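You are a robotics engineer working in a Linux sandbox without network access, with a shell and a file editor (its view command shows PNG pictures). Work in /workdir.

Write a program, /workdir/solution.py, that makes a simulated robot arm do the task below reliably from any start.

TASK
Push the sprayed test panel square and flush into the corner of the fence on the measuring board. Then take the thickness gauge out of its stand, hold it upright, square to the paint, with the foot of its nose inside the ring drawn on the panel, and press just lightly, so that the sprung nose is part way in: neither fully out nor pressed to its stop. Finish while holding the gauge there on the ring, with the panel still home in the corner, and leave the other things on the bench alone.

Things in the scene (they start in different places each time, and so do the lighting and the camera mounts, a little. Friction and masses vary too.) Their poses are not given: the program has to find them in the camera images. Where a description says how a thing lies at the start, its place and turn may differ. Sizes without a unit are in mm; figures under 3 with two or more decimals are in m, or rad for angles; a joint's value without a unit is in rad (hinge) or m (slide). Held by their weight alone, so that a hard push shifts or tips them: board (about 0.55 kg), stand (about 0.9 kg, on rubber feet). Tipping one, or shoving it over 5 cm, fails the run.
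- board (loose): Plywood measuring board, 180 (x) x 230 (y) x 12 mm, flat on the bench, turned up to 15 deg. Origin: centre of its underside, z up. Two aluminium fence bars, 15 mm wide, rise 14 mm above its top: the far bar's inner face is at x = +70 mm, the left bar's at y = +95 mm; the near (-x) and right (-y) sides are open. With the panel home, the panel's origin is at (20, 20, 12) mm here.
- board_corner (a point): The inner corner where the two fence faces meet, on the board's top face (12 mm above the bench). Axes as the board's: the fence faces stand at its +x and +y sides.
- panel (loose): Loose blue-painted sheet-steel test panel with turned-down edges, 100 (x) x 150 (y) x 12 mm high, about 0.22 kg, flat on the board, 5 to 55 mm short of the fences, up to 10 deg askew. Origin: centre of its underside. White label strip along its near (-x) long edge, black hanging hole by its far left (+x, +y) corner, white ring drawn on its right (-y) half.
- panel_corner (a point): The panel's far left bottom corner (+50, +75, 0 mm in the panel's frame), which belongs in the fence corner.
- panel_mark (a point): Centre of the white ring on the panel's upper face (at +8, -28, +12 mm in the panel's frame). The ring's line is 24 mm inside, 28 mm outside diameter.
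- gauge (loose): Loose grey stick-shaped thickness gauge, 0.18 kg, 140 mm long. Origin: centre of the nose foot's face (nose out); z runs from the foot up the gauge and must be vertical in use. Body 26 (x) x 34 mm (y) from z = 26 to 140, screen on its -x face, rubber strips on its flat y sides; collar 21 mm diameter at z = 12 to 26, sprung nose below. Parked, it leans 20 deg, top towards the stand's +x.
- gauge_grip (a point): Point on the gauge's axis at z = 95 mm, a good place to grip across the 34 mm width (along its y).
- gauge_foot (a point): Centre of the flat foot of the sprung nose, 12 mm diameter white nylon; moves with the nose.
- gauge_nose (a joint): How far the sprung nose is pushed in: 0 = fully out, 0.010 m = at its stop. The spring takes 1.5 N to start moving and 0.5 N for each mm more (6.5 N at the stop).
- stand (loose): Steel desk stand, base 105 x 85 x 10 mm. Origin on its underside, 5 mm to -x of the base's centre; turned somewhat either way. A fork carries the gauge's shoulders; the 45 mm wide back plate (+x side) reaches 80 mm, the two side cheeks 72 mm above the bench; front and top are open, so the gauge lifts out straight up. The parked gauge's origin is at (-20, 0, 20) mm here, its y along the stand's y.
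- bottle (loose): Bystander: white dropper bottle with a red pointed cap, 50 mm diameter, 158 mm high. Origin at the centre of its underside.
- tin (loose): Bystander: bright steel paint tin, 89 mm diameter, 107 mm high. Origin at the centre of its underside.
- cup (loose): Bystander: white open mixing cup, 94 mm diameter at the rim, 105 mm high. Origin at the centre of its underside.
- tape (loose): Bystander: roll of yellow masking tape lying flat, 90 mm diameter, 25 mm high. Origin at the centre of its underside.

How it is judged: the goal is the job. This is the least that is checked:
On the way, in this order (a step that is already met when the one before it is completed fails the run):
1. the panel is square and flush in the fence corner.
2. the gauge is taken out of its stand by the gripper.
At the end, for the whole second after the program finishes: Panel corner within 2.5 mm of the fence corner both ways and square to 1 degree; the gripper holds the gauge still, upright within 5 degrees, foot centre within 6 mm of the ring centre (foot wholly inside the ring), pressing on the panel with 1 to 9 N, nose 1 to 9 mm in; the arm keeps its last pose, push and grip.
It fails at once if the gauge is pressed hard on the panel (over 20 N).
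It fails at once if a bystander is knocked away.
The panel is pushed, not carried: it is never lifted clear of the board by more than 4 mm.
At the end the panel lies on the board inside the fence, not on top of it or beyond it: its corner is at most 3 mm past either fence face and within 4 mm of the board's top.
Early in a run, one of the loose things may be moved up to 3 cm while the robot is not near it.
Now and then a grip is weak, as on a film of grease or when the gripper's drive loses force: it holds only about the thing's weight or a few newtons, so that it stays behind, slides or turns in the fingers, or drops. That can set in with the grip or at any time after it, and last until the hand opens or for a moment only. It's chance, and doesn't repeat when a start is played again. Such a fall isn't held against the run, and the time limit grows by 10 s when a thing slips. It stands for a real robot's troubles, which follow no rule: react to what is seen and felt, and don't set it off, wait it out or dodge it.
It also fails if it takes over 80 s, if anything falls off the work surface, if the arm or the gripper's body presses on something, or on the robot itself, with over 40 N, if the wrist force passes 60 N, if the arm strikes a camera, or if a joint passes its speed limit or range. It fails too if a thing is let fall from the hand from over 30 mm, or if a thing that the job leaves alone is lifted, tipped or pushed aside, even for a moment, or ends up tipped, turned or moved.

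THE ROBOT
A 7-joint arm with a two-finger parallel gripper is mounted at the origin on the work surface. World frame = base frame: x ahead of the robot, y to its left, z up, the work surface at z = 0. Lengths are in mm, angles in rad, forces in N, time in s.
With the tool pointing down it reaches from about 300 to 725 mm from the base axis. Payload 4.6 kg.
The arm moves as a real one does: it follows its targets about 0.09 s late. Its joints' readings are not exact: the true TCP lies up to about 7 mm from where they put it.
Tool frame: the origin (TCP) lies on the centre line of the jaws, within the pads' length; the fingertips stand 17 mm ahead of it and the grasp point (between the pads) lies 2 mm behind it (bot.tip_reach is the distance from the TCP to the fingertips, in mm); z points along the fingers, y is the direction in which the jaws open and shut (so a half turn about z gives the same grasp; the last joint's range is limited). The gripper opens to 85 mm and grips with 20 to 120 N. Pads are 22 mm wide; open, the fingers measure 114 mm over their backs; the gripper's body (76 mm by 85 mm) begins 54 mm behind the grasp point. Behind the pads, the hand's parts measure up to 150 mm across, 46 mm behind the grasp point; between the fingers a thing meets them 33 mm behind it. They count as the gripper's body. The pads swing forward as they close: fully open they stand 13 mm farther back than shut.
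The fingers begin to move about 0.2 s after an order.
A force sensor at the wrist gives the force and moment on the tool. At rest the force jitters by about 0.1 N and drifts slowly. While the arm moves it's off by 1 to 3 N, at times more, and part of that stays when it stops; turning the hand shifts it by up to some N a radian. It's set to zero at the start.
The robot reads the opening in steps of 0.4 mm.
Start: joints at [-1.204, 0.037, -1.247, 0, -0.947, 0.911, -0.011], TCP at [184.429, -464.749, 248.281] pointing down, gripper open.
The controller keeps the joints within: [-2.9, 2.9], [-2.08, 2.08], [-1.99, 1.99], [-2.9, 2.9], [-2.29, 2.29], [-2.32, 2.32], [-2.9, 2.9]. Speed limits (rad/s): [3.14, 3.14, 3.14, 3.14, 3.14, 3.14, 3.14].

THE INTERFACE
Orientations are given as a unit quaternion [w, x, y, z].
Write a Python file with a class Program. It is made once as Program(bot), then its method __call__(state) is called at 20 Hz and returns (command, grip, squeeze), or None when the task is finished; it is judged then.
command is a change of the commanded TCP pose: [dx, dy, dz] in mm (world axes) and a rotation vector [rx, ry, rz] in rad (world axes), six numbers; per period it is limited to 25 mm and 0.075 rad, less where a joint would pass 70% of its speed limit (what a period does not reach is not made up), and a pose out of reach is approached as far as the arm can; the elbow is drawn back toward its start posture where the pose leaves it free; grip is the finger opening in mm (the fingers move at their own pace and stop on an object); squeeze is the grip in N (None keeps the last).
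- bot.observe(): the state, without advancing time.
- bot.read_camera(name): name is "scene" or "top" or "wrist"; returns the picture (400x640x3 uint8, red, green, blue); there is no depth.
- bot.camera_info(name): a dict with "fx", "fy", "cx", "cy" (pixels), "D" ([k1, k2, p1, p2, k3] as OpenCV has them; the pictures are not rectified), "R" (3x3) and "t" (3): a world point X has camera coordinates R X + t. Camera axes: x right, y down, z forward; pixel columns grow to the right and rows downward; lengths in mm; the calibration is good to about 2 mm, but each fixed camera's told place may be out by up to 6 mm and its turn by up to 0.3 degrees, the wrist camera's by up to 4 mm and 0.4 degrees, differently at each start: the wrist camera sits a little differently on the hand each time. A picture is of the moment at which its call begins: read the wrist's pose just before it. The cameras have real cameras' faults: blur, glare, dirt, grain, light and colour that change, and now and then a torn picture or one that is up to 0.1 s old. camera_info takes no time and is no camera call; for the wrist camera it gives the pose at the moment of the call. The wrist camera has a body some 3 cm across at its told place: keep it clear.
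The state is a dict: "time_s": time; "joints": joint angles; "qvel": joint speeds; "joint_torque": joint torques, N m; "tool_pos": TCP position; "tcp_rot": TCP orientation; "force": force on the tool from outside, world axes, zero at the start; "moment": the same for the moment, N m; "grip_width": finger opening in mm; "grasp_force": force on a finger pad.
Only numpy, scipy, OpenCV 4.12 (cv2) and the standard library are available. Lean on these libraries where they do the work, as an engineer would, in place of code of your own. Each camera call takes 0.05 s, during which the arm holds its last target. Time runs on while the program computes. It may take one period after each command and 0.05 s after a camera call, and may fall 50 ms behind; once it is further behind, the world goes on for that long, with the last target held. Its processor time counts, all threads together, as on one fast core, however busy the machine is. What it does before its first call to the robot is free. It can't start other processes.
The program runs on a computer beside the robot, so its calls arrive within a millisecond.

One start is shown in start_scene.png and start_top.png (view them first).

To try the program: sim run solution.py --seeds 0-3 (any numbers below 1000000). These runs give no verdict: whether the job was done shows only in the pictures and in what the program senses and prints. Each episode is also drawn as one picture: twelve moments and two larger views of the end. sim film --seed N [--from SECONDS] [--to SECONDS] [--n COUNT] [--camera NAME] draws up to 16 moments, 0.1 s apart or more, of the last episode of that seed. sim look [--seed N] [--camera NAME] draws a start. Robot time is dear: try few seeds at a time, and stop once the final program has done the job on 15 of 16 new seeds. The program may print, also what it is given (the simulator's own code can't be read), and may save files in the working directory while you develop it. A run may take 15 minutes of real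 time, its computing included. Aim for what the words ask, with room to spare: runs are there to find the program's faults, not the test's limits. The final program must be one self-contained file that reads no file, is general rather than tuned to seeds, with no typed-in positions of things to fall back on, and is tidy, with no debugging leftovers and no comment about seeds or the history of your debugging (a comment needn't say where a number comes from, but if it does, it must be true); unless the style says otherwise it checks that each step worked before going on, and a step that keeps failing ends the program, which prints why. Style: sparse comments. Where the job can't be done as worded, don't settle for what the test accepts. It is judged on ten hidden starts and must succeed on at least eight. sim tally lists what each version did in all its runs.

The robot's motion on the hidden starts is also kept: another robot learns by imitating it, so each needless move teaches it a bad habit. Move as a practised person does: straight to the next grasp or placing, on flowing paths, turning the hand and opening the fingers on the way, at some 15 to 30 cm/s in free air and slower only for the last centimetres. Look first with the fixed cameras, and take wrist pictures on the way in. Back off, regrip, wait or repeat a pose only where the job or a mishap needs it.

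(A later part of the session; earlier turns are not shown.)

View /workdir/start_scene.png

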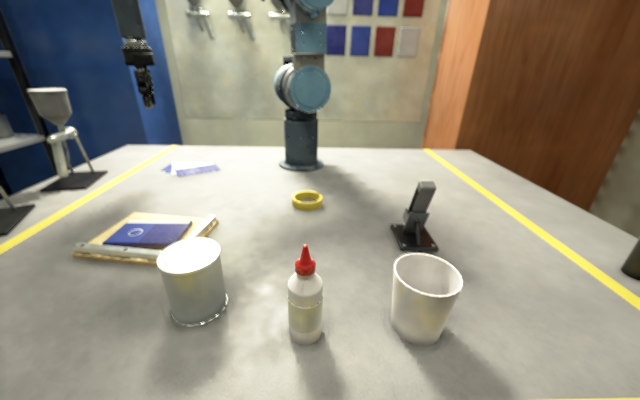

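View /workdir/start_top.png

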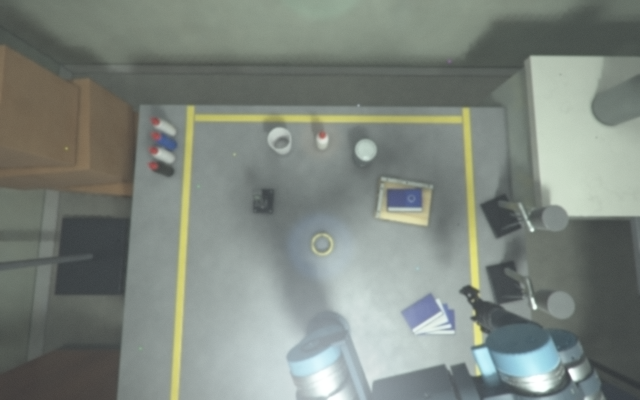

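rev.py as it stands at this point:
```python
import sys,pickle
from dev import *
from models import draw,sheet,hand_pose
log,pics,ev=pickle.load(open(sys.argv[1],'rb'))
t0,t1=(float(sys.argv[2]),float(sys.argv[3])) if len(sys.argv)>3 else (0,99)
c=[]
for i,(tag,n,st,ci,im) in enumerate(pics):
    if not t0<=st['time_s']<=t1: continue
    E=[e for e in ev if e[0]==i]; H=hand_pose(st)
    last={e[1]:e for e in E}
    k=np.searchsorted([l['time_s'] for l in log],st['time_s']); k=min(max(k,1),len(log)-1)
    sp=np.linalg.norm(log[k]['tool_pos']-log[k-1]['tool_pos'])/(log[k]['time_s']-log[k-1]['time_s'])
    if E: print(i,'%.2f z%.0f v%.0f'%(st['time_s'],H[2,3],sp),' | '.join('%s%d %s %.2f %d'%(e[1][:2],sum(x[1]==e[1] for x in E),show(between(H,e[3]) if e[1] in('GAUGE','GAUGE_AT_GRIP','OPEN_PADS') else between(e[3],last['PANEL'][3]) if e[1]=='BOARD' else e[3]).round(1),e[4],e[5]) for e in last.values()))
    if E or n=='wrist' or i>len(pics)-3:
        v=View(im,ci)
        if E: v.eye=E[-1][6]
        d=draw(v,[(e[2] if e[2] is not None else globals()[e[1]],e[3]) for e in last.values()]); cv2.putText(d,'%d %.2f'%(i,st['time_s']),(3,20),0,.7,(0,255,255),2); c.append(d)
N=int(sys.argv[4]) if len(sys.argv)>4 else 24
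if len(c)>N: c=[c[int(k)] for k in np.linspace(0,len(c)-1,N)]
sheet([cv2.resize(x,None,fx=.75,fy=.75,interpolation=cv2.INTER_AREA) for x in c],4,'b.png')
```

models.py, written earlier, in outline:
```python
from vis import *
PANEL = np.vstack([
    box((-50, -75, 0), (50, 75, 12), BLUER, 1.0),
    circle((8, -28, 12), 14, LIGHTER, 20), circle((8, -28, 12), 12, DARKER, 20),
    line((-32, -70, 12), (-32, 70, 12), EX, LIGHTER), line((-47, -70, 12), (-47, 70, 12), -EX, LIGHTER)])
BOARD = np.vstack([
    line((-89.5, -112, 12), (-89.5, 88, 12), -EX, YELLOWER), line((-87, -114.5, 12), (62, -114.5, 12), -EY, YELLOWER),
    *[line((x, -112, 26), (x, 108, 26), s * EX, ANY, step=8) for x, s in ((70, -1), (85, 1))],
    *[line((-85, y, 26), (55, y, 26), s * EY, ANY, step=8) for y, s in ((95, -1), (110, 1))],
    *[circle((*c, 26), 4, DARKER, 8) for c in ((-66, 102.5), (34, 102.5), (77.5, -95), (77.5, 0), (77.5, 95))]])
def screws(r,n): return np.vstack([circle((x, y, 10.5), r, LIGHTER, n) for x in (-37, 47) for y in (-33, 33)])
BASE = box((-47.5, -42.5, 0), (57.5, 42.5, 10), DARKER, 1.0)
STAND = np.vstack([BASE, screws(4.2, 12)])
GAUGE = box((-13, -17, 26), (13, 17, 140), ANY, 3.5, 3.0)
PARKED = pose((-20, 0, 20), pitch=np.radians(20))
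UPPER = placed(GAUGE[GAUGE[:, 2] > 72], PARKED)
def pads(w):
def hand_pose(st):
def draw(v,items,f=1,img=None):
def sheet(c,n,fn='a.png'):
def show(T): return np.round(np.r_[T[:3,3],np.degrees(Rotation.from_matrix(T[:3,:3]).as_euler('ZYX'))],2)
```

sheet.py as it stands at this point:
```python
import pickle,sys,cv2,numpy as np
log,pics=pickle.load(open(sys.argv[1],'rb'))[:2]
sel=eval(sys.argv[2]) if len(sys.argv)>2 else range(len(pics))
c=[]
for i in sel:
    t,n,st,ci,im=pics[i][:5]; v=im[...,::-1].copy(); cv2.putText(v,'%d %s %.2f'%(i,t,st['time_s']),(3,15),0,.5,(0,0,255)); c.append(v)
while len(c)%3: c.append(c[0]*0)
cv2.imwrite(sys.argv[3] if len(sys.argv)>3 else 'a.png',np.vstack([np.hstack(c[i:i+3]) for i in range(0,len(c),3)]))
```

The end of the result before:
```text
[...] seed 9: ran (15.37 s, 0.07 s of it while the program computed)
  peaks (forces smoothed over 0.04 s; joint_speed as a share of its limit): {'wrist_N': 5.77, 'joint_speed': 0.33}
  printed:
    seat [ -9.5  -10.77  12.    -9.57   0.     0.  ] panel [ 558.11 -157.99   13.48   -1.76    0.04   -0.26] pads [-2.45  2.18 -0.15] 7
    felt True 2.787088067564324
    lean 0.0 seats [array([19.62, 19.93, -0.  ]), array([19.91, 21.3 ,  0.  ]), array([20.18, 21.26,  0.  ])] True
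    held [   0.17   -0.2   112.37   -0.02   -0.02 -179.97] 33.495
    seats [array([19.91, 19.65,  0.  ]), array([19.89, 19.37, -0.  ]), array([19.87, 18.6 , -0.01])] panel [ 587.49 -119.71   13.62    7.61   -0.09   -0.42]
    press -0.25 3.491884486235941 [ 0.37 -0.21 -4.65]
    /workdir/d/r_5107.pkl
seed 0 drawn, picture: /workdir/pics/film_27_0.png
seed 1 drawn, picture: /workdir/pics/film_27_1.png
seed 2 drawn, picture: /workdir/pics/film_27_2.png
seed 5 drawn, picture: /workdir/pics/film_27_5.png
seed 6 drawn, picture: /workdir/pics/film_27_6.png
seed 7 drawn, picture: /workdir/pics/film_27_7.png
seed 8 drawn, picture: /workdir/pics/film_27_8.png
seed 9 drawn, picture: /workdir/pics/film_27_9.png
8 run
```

```bash
cd /workdir; python3 rev.py d/r_3242.pkl 0 30 8; cp b.png c.png; python3 rev.py d/r_670.pkl 5 30 24;  python3 - <<'E'
import pickle,cv2,numpy as np
from models import sheet
c=[]
for k in (5454,1982,3973,1880,3670,670,5107):
    log,pics,ev=pickle.load(open(f'd/r_{k}.pkl','rb')); c.append(pics[-2][4][...,::-1].copy())
sheet(c,3,'a.png')
E
```

View /workdir/c.png

View /workdir/b.png

View /workdir/a.png

```text
1 0.05 z248 v0 PA1 [558.9 154.4  12.   -7.7   0.    0. ] 0.92 46
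2 2.81 z240 v230 OP1 [-5.   1.8 -0.  -0.  -0.   0. ] 0.88 35
3 2.96 z239 v221 OP1 [-4.9  1.8 -0.1 -0.  -0.   0. ] 0.93 37
4 3.11 z236 v224 OP1 [-5.   1.8 -0.1 -0.  -0.   0. ] 0.90 36
5 3.26 z230 v220 OP1 [-4.9  1.8 -0.1 -0.  -0.   0. ] 0.90 36
6 3.41 z221 v216 OP1 [-4.9  1.8 -0.1 -0.  -0.   0. ] 0.90 36
7 3.56 z206 v211 OP1 [-4.9  1.8 -0.2 -0.  -0.   0. ] 0.88 35 | PA2 [555.4 160.8  10.   -6.4  -0.3   0.1] 0.68 69 | BO2 [ 1.2 -8.8 12.   5.9 -0.   0. ] 0.74 53 | ot1 [555.8 169.8  -2.  -12.3  -0.3   0.1] 0.67 112
8 3.71 z183 v219 OP1 [-4.8  1.7 -0.3 -0.  -0.   0. ] 0.90 36 | PA2 [555.9 161.1  16.5  -6.9   0.6   0.1] 0.79 114 | BO2 [ 0.9 -3.4 12.   7.  -0.   0. ] 0.60 54 | ot1 [556.2 166.2   4.5 -13.9   0.6   0. ] 0.69 162
9 3.86 z151 v186 PA2 [555.2 161.    7.1  -5.8  -0.1   0.1] 0.61 94
10 4.01 z123 v164 PA1 [554.6 159.3  13.4  -6.8   0.2  -0.2] 0.91 140 | BO1 [ 0.8 -3.4  9.9  6.9 -0.   0. ] 0.60 49
14 6.60 z93 v193 PA1 [569.7 247.   13.4   8.4  -0.1   0.3] 0.79 121
15 6.75 z123 v199 PA2 [570.1 247.2  14.3   8.4  -0.3  -0.1] 0.75 115 | BO2 [18.9 18.2 12.   0.6  0.   0. ] 0.73 54 | ot1 [553.7 226.8   2.2   7.9  -0.3  -0.1] 0.75 170
16 6.90 z159 v215 PA2 [570.5 247.4  14.4   8.3  -0.1   0.2] 0.78 122 | BO2 [19.7 17.8 12.  -0.2 -0.  -0. ] 0.81 92 | ot1 [553.8 226.9   2.3   8.3  -0.1   0.2] 0.78 209
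17 7.05 z188 v136 PA2 [570.9 247.4  14.7   8.3  -0.2   0.3] 0.81 126 | BO2 [19.8 18.3 12.  -0.1 -0.  -0. ] 0.90 112 | ot1 [554.  226.6   2.6   8.3  -0.2   0.3] 0.88 246
18 7.20 z206 v172 PA2 [571.2 246.7  13.5   8.1   0.3   0.2] 0.85 126 | BO2 [19.9 18.3 12.  -0.3 -0.  -0. ] 0.82 96 | ot1 [554.3 225.9   1.6   8.3   0.3   0.2] 0.81 216
19 7.35 z219 v199 PA2 [572.7 246.5  17.8   7.8   0.2  -0. ] 0.73 84 | BO2 [19.6 18.1 12.   0.4  0.  -0. ] 0.82 71 | ot1 [555.8 226.4   5.9   7.2   0.2  -0.1] 0.62 128
26 8.40 z235 v193 ot1 [ 558.  -213.7   -0.2  -21.    -0.    -0. ] 0.79 57
27 8.55 z234 v208 ot1 [ 558.5 -213.9    1.3  -20.8   -0.4    0.2] 0.73 82
28 8.70 z233 v193 ot1 [ 558.3 -214.4    0.7  -20.7   -0.4   -0.1] 0.84 118
29 8.85 z232 v179 ot1 [ 558.1 -214.9    1.   -20.6   -0.    -0. ] 0.63 98
30 9.00 z228 v171 ot1 [ 558.2 -214.8    1.2  -20.7   -0.4   -0.4] 0.85 126
31 9.15 z221 v136 ot1 [ 558.1 -214.8    1.9  -20.6   -0.    -0.8] 0.79 119
32 9.30 z210 v73 ot1 [ 558.  -214.7    1.5  -20.2   -0.1   -0.5] 0.87 139
33 9.45 z191 v140 ot1 [ 558.1 -214.6    1.5  -20.    -0.2   -0.5] 0.85 136
34 9.60 z169 v122 ot1 [ 557.8 -214.4    1.   -20.1   -0.4   -0.2] 0.75 115
35 9.75 z153 v93 ot1 [ 557.5 -214.2    0.8  -20.1    0.2   -0.5] 0.69 100
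36 10.60 z127 v9 GA1 [  -0.5   -0.4   -1.1   -0.    -5.3 -179.9] 0.18 6
37 10.75 z137 v99 GA1 [   0.2   -0.1   -3.4   -0.    -7.4 -180. ] 0.69 22
38 10.90 z160 v150 GA1 [  -0.2   -0.2   -3.1   -0.    -6.2 -180. ] 0.64 21
39 11.05 z184 v140 GA1 [  -0.1   -0.2   -3.6    0.    -6.3 -180. ] 0.82 27
40 11.20 z207 v122 GA1 [  -0.1   -0.2   -3.5    0.    -6.3 -180. ] 0.85 28
41 11.35 z221 v104 GA1 [ -0.2  -0.2  -3.4   0.   -6.3 180. ] 0.82 27
42 11.50 z229 v216 GA1 [ -0.1  -0.1  -3.6  -0.   -6.3 180. ] 0.81 26
43 11.65 z233 v243 GA1 [ -0.1  -0.1  -3.5   0.   -6.3 180. ] 0.85 28
44 11.80 z234 v244 GA1 [   0.    -0.1   -3.2    0.    -6.4 -180. ] 0.85 28
45 11.95 z234 v248 GA1 [   0.1   -0.2   -1.2   -0.    -6.9 -180. ] 0.76 26
46 12.10 z234 v250 GA1 [  -1.6   -0.7   -1.1   -0.    -5.8 -179.9] 0.88 30
47 12.25 z232 v250 GA1 [  -1.6   -0.7   -1.2   -0.    -5.8 -179.9] 0.85 29
48 12.40 z230 v249 GA1 [  -1.7   -0.7   -0.3   -0.    -5.9 -179.9] 0.89 31 | PA1 [570.6 245.7  11.9   9.3   0.   -0. ] 0.72 56
49 12.55 z228 v245 GA1 [  -1.8   -0.8    0.1   -0.    -6.  -179.8] 0.91 32 | PA2 [571.6 244.1  17.4   8.4  -0.1  -0.1] 0.66 61 | BO2 [20.1 19.2 12.  -0.2  0.   0. ] 0.88 57 | ot1 [554.6 222.2   5.4   8.6  -0.1  -0.1] 0.78 123
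50 12.70 z225 v235 GA1 [  -1.8   -0.8    0.1   -0.    -6.  -179.8] 0.89 31 | PA2 [571.2 245.   16.8   8.3   0.   -0.1] 0.71 66 | BO2 [19.9 18.8 12.  -0.3  0.   0. ] 0.93 71 | ot1 [554.3 223.4   4.9   8.6   0.   -0.1] 0.83 138
51 12.85 z222 v231 GA1 [ -0.   -0.1  -3.8  -0.   -6.3 180. ] 0.84 27 | PA2 [570.5 245.3  15.6   8.5   0.2  -0.5] 0.66 61 | BO2 [19.4 18.6 12.  -0.1  0.   0. ] 0.96 107 | ot1 [554.  223.9   3.9   8.6   0.2  -0.5] 0.83 169
52 13.00 z216 v206 GA1 [  0.9   0.3 -11.8   0.   -5.2 179.8] 0.75 21 | PA2 [570.  245.5  15.1   8.5   0.4  -0.6] 0.75 63 | BO2 [19.2 18.3 12.  -0.1  0.   0. ] 0.96 118 | ot1 [553.6 224.5   3.5   8.7   0.4  -0.6] 0.89 185
53 13.15 z205 v109 GA1 [ -0.4  -0.1  -5.4   0.   -5.8 179.9] 0.84 27 | PA2 [569.6 245.9  15.3   8.5   0.3  -0.4] 0.93 78 | BO2 [19.1 18.2 12.  -0.   0.  -0. ] 1.00 124 | ot1 [553.4 224.9   3.5   8.6   0.3  -0.4] 0.98 204
54 13.30 z187 v135 GA1 [ -0.3  -0.1  -5.2   0.   -5.9 179.9] 0.88 28 | PA2 [569.5 245.9  12.4   8.    0.1  -0.4] 0.75 60 | BO2 [18.9 18.4 12.  -0.2  0.   0. ] 0.73 87 | ot1 [553.4 224.7   0.6   8.3   0.1  -0.4] 0.72 143
55 13.45 z166 v103 GA1 [ -0.   -0.1  -4.4  -0.   -6.3 180. ] 0.85 28 | PA2 [569.4 246.   12.7   8.1   0.3  -0.3] 0.82 60 | BO2 [19.  18.  12.  -0.2  0.   0. ] 0.86 96 | ot1 [553.  225.4   0.9   8.3   0.3  -0.3] 0.85 158
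56 13.60 z154 v62 GA1 [ -0.1  -0.1  -4.2   0.   -6.3 179.9] 0.91 29 | PA2 [569.2 246.   16.1   8.4   0.2  -0.3] 0.78 51 | BO2 [19.  18.3 12.   0.   0.  -0. ] 1.00 104 | ot1 [553.  225.2   4.3   8.4   0.2  -0.3] 0.95 159
```

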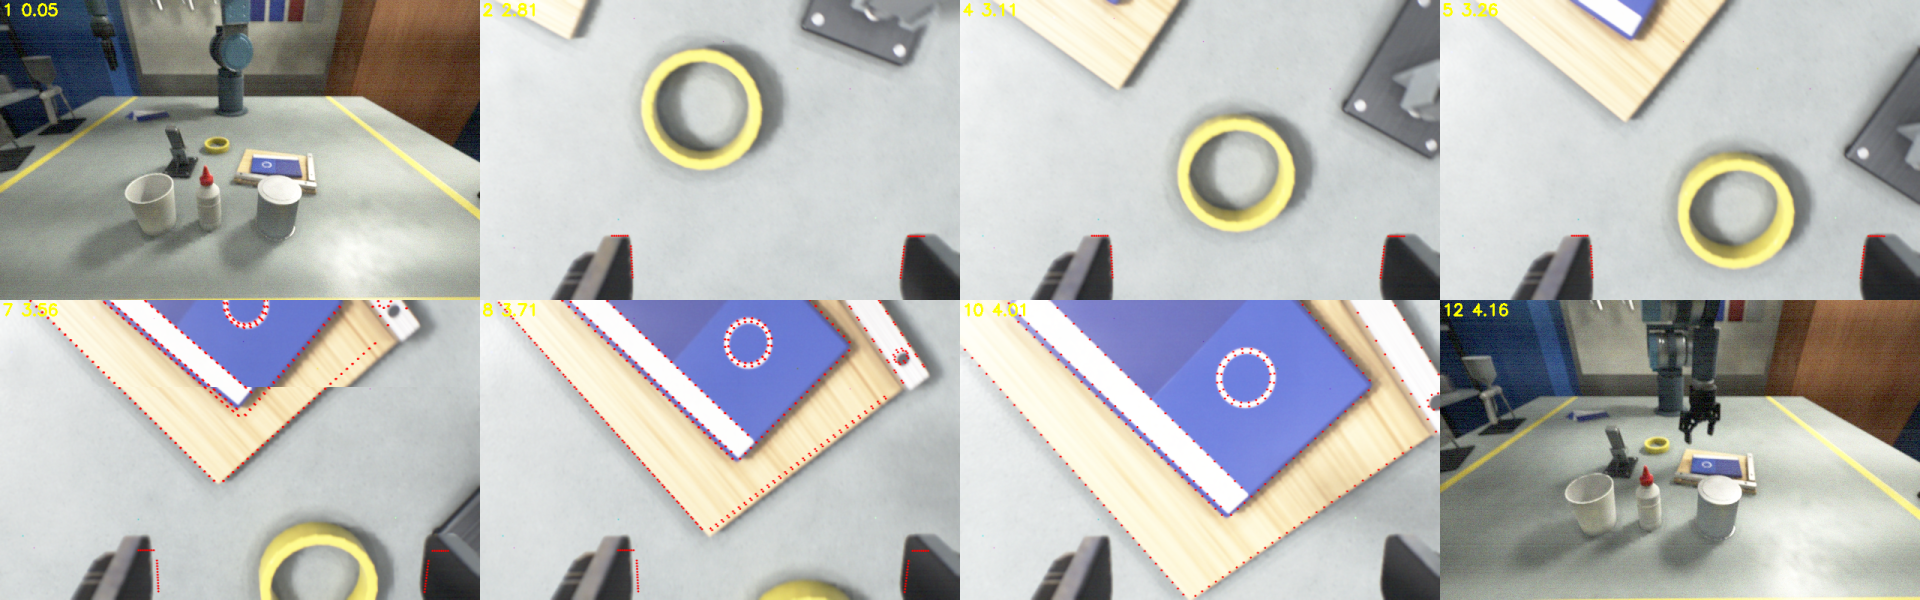

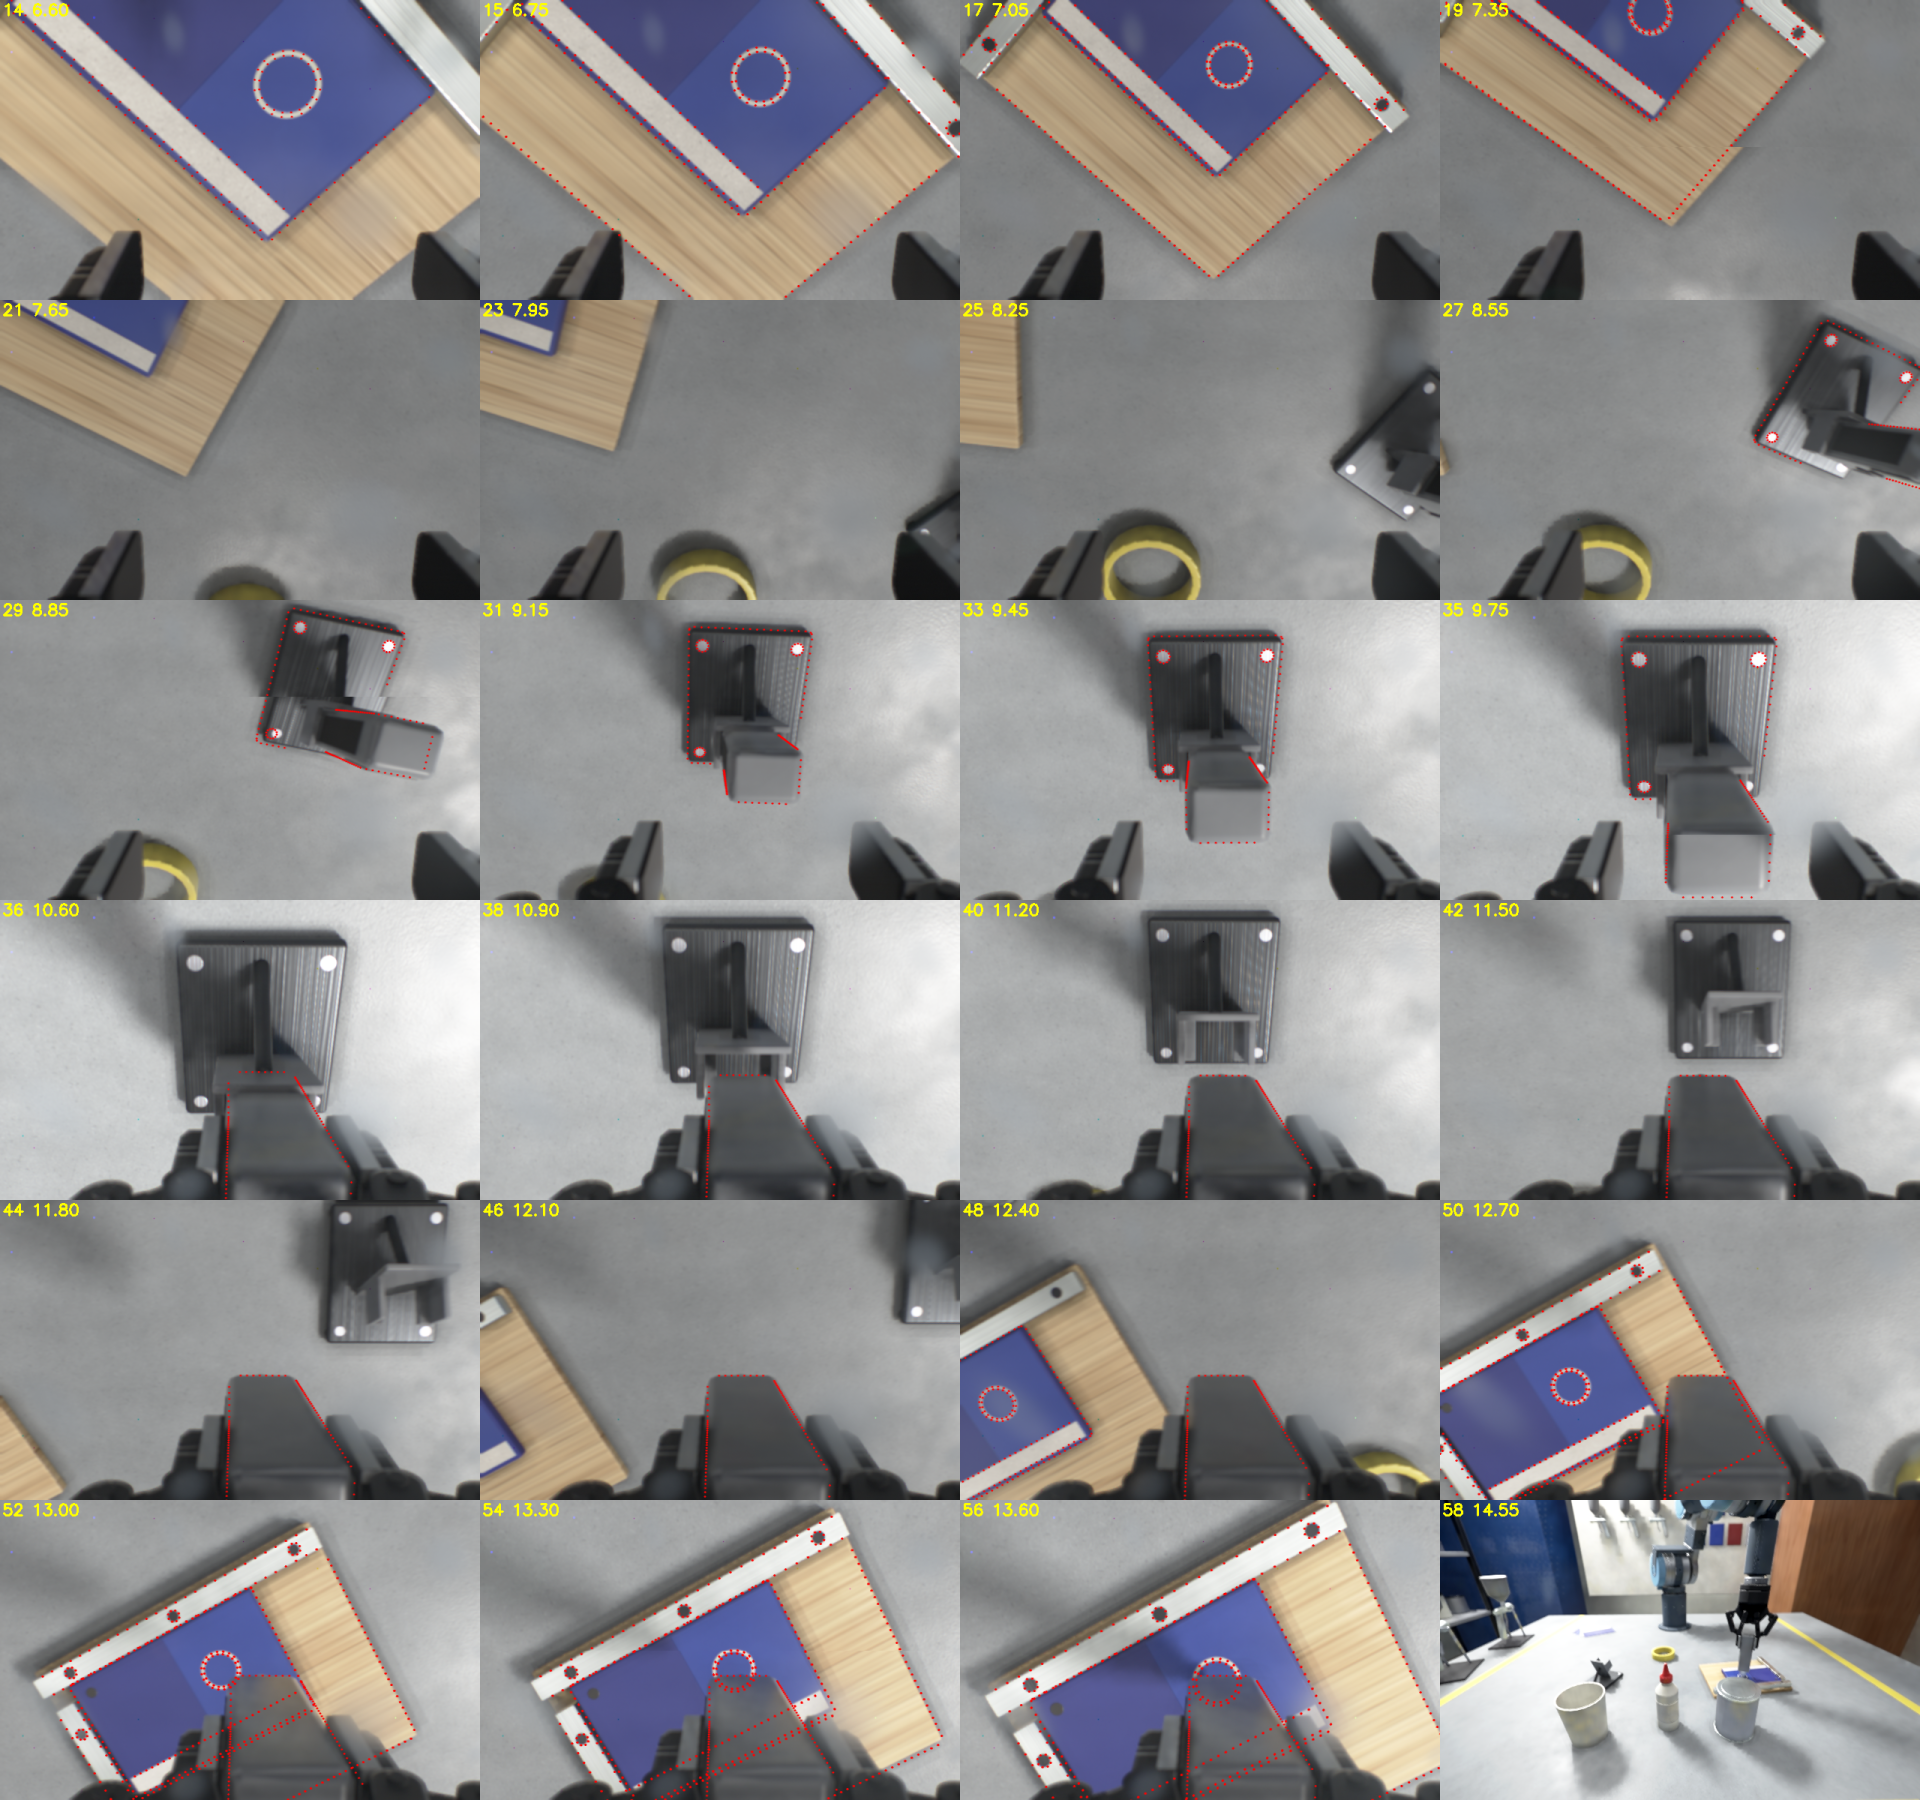

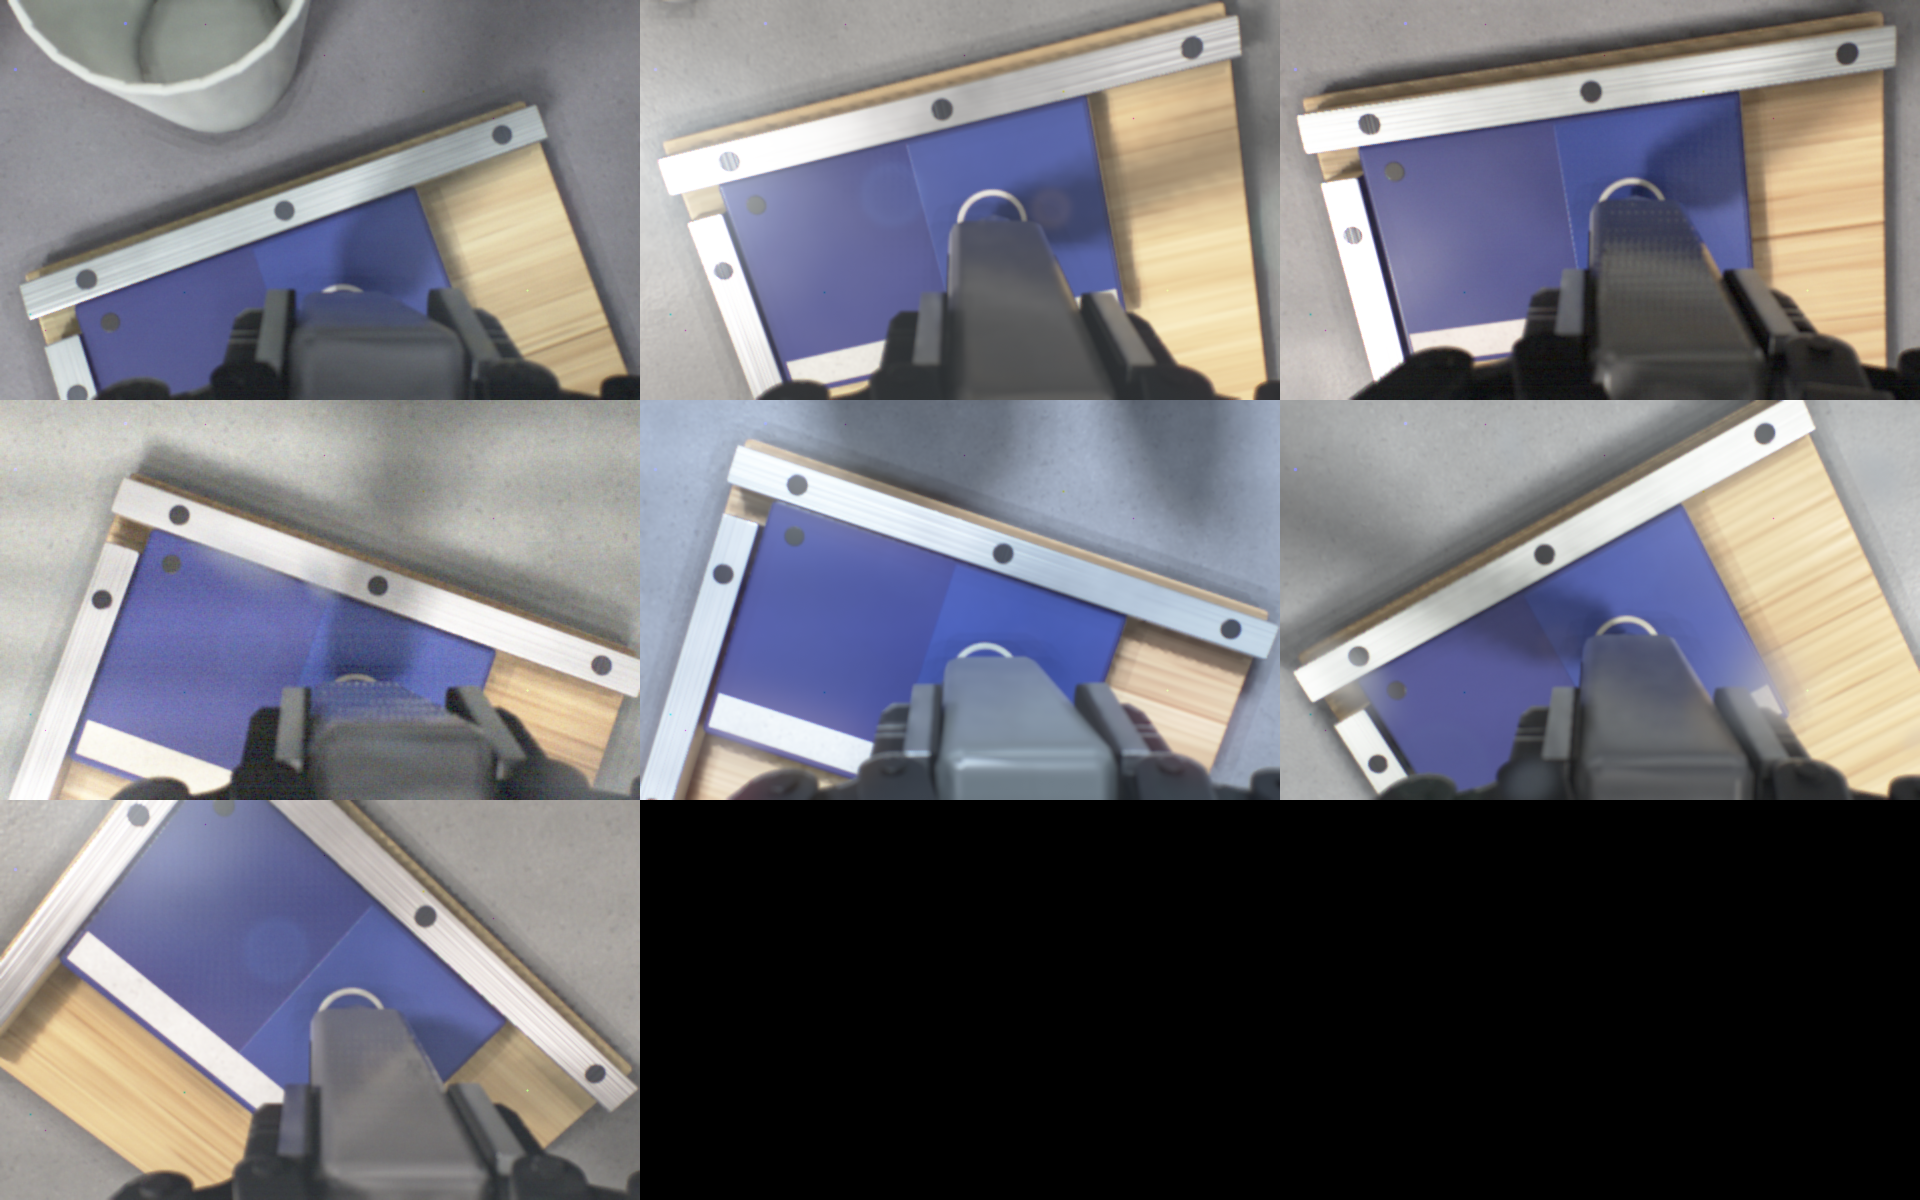

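```bash
cd /workdir; cat > t8.py <<'E'
from dev import *
from models import draw,sheet,hand_pose,plan
import sys
c=[]
for k in (5454,1982,3973,1880,3670,670,5107,1140):
    log,pics,ev=pickle.load(open(f'd/r_{k}.pkl','rb'))
    _,_,st,ci,im=pics[-2]; v=View(im,ci); H=hand_pose(st)
    pads=np.median([between(hand_pose(pics[e[0]][2]),e[3])[:3,3] for e in ev if e[1]=='OPEN_PADS'],0); v.eye=v.eye-H[:3,:3]@pads
    B=[e for e in ev if e[1]=='BOARD'][-1][3]; B=v.fit(BOARD,level(B),RESTING)[0]
    hole=v.fit(circle((38,63,12),4,ANY,24),B@HOME,(5,5,1e-3,1e-5,1e-5,1e-5),(5,3))[0]
    im=plan(v,B@pose((55,80,0)),30,35,24,.125); 
    im[:,160][::8]=(0,0,255); im[120][::8]=(0,0,255); c.append(im)
    print(k,'hole says seat',between(B,hole)[:2,3])
    g=lambda k:np.array([l[k] for l in log]); P=g('tool_pos'); M=g('moment'); t=g('time_s')
    idx=np.where(P[:,2]<P[:,2].min()+1.5)[0]; R=B[:2,:2]
    load=np.c_[M[:,1],-M[:,0]]/.18; load=(load-load[idx[0]-3:idx[0]+1].mean(0))@R
    p=(P[:,:2]-P[idx[-1],:2])@R
    ii=idx[-14:]
    print('  x ',p[ii,0]);print('  y ',p[ii,1]);print('  lx',load[ii,0]);print('  ly',load[ii,1]);print('  mz',(M[ii,2]-M[idx[0],2])*1000/42)
sheet(c,4)
for k in (3242,670,4223,1140):
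    log,pics,ev=pickle.load(open(f'd/r_{k}.pkl','rb')); o=[]
    for i,p in enumerate(pics):
        g=cv2.blur(p[4][...,1].astype(np.float32),(9,1)); d=np.abs(np.diff(g,axis=0)); e=np.maximum(d[1:-1]-d[:-2]-d[2:],0).mean(1)
        o.append('%d:%.1f/%.1f'%(i,e.max(),np.sort(e)[-4]))
    print(k,' '.join(o))
E
python3 t8.py
```

View /workdir/a.png

```text
5454 hole says seat [20.26 19.06]
  x  [-21.46 -17.72 -14.54 -11.89  -9.68  -7.85  -6.3   -4.99  -3.77  -2.72  -1.79  -0.96  -0.26   0.  ]
  y  [-13.71 -11.66  -9.89  -8.39  -7.05  -5.88  -4.82  -3.91  -3.04  -2.25  -1.52  -0.8   -0.16   0.  ]
  lx [0.48 0.43 0.44 0.48 0.45 0.45 1.   0.9  1.15 1.15 1.62 1.25 1.02 0.8 ]
  ly [0.36 0.36 0.37 0.39 0.36 0.43 0.87 0.89 1.09 1.19 1.25 0.91 0.82 0.47]
  mz [0.47 0.63 0.53 0.64 0.52 0.63 1.88 1.4  1.83 2.07 2.46 1.72 1.71 1.11]
1982 hole says seat [19.92 18.45]
  x  [-22.41 -18.58 -15.26 -12.43 -10.01  -8.04  -6.37  -4.97  -3.79  -2.9   -2.    -1.05  -0.28   0.  ]
  y  [-23.93 -19.97 -16.4  -13.25 -10.62  -8.45  -6.66  -5.15  -3.89  -2.83  -1.89  -0.96  -0.2    0.  ]
  lx [0.51 0.44 0.45 0.46 0.44 0.42 0.48 0.51 1.01 1.9  1.35 1.27 1.08 1.02]
  ly [0.6  0.55 0.55 0.59 0.55 0.56 0.6  0.56 1.16 1.51 1.36 1.3  1.02 0.86]
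  mz [ 0.1   0.07 -0.01  0.32  0.02  0.06  0.02  0.13  1.44  2.35  1.81  1.22  0.6   0.62]
3973 hole says seat [19.85 17.76]
  x  [-22.08 -19.07 -15.68 -12.53  -9.83  -7.72  -6.03  -4.64  -3.46  -2.44  -1.6   -0.94  -0.26   0.  ]
  y  [-27.49 -23.64 -19.33 -15.14 -11.56  -8.74  -6.6   -5.    -3.68  -2.61  -1.67  -0.86  -0.17   0.  ]
  lx [0.11 0.45 0.28 0.19 0.25 0.21 0.26 0.24 0.28 0.43 1.85 1.63 1.24 1.29]
  ly [0.34 0.53 0.49 0.5  0.4  0.32 0.39 0.54 0.52 0.51 1.23 1.28 1.03 0.6 ]
  mz [ 0.24  0.27  0.04  0.25  0.15 -0.27  0.22  0.38  0.15  0.28 -0.03  0.49  0.72  0.33]
1880 hole says seat [19.92 18.92]
  x  [-14.92 -12.91 -11.09  -9.45  -7.97  -6.65  -5.42  -4.35  -3.36  -2.65  -1.83  -0.97  -0.23   0.  ]
  y  [-12.87 -11.23  -9.74  -8.39  -7.14  -6.01  -4.96  -3.97  -3.07  -2.34  -1.59  -0.85  -0.2    0.  ]
  lx [0.38 0.48 0.49 0.54 0.46 0.44 0.48 0.5  1.55 1.51 1.59 1.56 1.26 1.24]
  ly [0.64 0.66 0.6  0.61 0.71 0.6  0.69 0.57 0.8  1.57 1.73 1.71 1.31 1.08]
  mz [ 0.19 -0.12 -0.31 -0.48 -0.37  0.06 -0.22 -0.35 -0.78 -0.89 -0.55  0.22  0.3   0.26]
3670 hole says seat [19.88 17.88]
  x  [-18.84 -15.84 -13.22 -10.95  -9.03  -7.39  -5.95  -4.69  -3.56  -2.52  -1.72  -1.02  -0.25   0.  ]
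  y  [-18.46 -15.49 -12.89 -10.7   -8.83  -7.21  -5.82  -4.59  -3.49  -2.52  -1.64  -0.83  -0.16   0.  ]
  lx [0.44 0.43 0.39 0.45 0.44 0.46 0.44 0.48 0.47 0.57 1.83 1.43 1.06 1.01]
  ly [0.52 0.46 0.51 0.52 0.57 0.6  0.55 0.56 0.61 0.58 1.47 1.37 1.01 0.68]
  mz [0.39 0.31 0.13 0.37 0.14 0.51 0.33 0.51 0.35 0.47 1.95 1.43 1.11 0.77]
670 hole says seat [19.9  17.35]
  x  [-17.86 -15.13 -12.74 -10.67  -8.85  -7.28  -5.91  -4.67  -3.55  -2.59  -1.91  -1.09  -0.27   0.  ]
  y  [-17.12 -14.51 -12.24 -10.27  -8.57  -7.06  -5.73  -4.54  -3.49  -2.56  -1.72  -0.94  -0.23   0.  ]
  lx [0.36 0.34 0.34 0.33 0.35 0.37 0.32 0.37 0.39 1.97 1.6  1.55 1.15 1.14]
  ly [0.45 0.48 0.5  0.45 0.46 0.48 0.53 0.52 0.52 1.47 1.42 1.39 1.05 1.01]
  mz [0.37 0.33 0.33 0.34 0.59 0.43 0.53 0.63 0.56 1.48 0.93 1.23 0.92 1.35]
5107 hole says seat [19.75 19.12]
  x  [-16.35 -14.   -11.93 -10.1   -8.46  -7.01  -5.71  -4.57  -3.52  -2.56  -1.79  -0.95  -0.22   0.  ]
  y  [-12.55 -10.95  -9.55  -8.25  -7.04  -5.93  -4.9   -3.97  -3.09  -2.26  -1.48  -0.77  -0.16   0.  ]
  lx [0.24 0.25 0.31 0.27 0.24 0.24 0.3  0.62 0.66 0.83 1.19 1.17 0.8  0.93]
  ly [0.32 0.28 0.35 0.35 0.32 0.33 0.37 0.62 0.74 0.67 0.91 0.93 0.78 0.53]
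  mz [-0.05  0.15  0.14 -0.04 -0.03  0.22  0.07  1.14  0.99  1.17  1.73  1.63  1.54  1.13]
1140 hole says seat [19.98 21.82]
  x  [-15.44 -13.12 -11.1   -9.34  -7.83  -6.46  -5.25  -4.17  -3.2   -2.47  -1.68  -0.88  -0.21   0.  ]
  y  [-16.68 -14.09 -11.89  -9.96  -8.31  -6.83  -5.55  -4.4   -3.35  -2.5   -1.67  -0.86  -0.16   0.  ]
  lx [0.32 0.33 0.31 0.3  0.29 0.34 0.32 0.3  0.81 0.89 1.05 1.06 0.76 0.73]
  ly [0.39 0.31 0.38 0.29 0.27 0.34 0.33 0.43 0.42 1.2  1.17 1.14 0.93 0.62]
  mz [ 0.19  0.25  0.08  0.08  0.19  0.35  0.4   0.18  0.16 -0.16  0.02  0.05  0.35  0.45]
3242 0:0.1/0.1 1:4.0/1.6 2:0.2/0.2 3:0.3/0.2 4:0.2/0.2 5:0.3/0.2 6:0.2/0.1 7:13.4/0.2 8:0.2/0.2 9:6.8/0.2 10:0.2/0.1 11:0.1/0.1 12:4.6/1.6
670 0:0.2/0.2 1:2.3/1.2 2:0.1/0.1 3:10.9/0.1 4:0.1/0.1 5:0.1/0.1 6:0.1/0.0 7:0.1/0.1 8:0.1/0.0 9:0.1/0.1 10:6.8/0.1 11:0.1/0.0 12:6.4/0.1 13:0.1/0.1 14:0.1/0.0 15:0.0/0.0 16:0.0/0.0 17:0.1/0.1 18:0.1/0.1 19:1.7/0.1 20:0.1/0.1 21:0.1/0.1 22:0.1/0.1 23:0.1/0.1 24:0.1/0.1 25:0.1/0.1 26:0.1/0.1 27:0.1/0.1 28:0.1/0.1 29:6.1/0.1 30:0.1/0.1 31:0.1/0.1 32:0.1/0.1 33:0.1/0.1 34:0.1/0.1 35:7.4/0.1 36:0.1/0.1 37:0.1/0.1 38:0.1/0.1 39:0.7/0.1 40:0.2/0.1 41:0.5/0.1 42:0.2/0.1 43:0.8/0.1 44:0.8/0.1 45:2.5/0.1 46:0.2/0.1 47:6.7/0.1 48:0.1/0.1 49:0.1/0.1 50:0.1/0.1 51:0.1/0.1 52:0.1/0.0 53:0.0/0.0 54:3.0/0.1 55:1.3/0.0 56:0.1/0.0 57:0.1/0.0 58:3.6/1.2
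4223 0:0.2/0.1 1:0.9/0.3 2:0.1/0.1 3:0.7/0.1 4:0.1/0.1 5:0.1/0.1 6:0.1/0.1 7:0.1/0.1 8:0.1/0.1 9:0.1/0.0 10:0.1/0.0 11:0.1/0.0 12:0.1/0.0 13:12.9/0.0 14:0.1/0.0 15:0.1/0.0 16:0.1/0.0 17:0.1/0.0 18:0.1/0.1 19:7.0/0.0 20:0.2/0.1 21:5.6/0.1 22:8.8/0.1 23:0.1/0.1 24:0.1/0.1 25:0.1/0.1 26:0.1/0.1 27:0.1/0.1 28:0.1/0.0 29:0.1/0.1 30:0.1/0.1 31:0.1/0.0 32:0.1/0.0 33:0.1/0.1 34:0.7/0.3
1140 0:0.2/0.1 1:0.8/0.6 2:0.1/0.1 3:0.0/0.0 4:0.1/0.1 5:0.1/0.0 6:0.1/0.1 7:7.4/0.0 8:0.0/0.0 9:0.0/0.0 10:0.0/0.0 11:0.0/0.0 12:0.1/0.0 13:0.1/0.1 14:0.1/0.1 15:0.1/0.0 16:0.1/0.1 17:0.1/0.1 18:0.1/0.1 19:0.1/0.1 20:0.1/0.0 21:4.4/0.0 22:4.5/0.0 23:0.0/0.0 24:0.1/0.0 25:0.0/0.0 26:0.0/0.0 27:0.0/0.0 28:0.1/0.0 29:1.6/0.1 30:2.1/0.1 31:0.1/0.1 32:0.1/0.0 33:0.1/0.1 34:0.1/0.1 35:5.5/0.1 36:0.2/0.1 37:1.4/0.1 38:1.5/0.1 39:0.3/0.1 40:0.1/0.1 41:0.1/0.1 42:0.2/0.1 43:1.0/0.7
```

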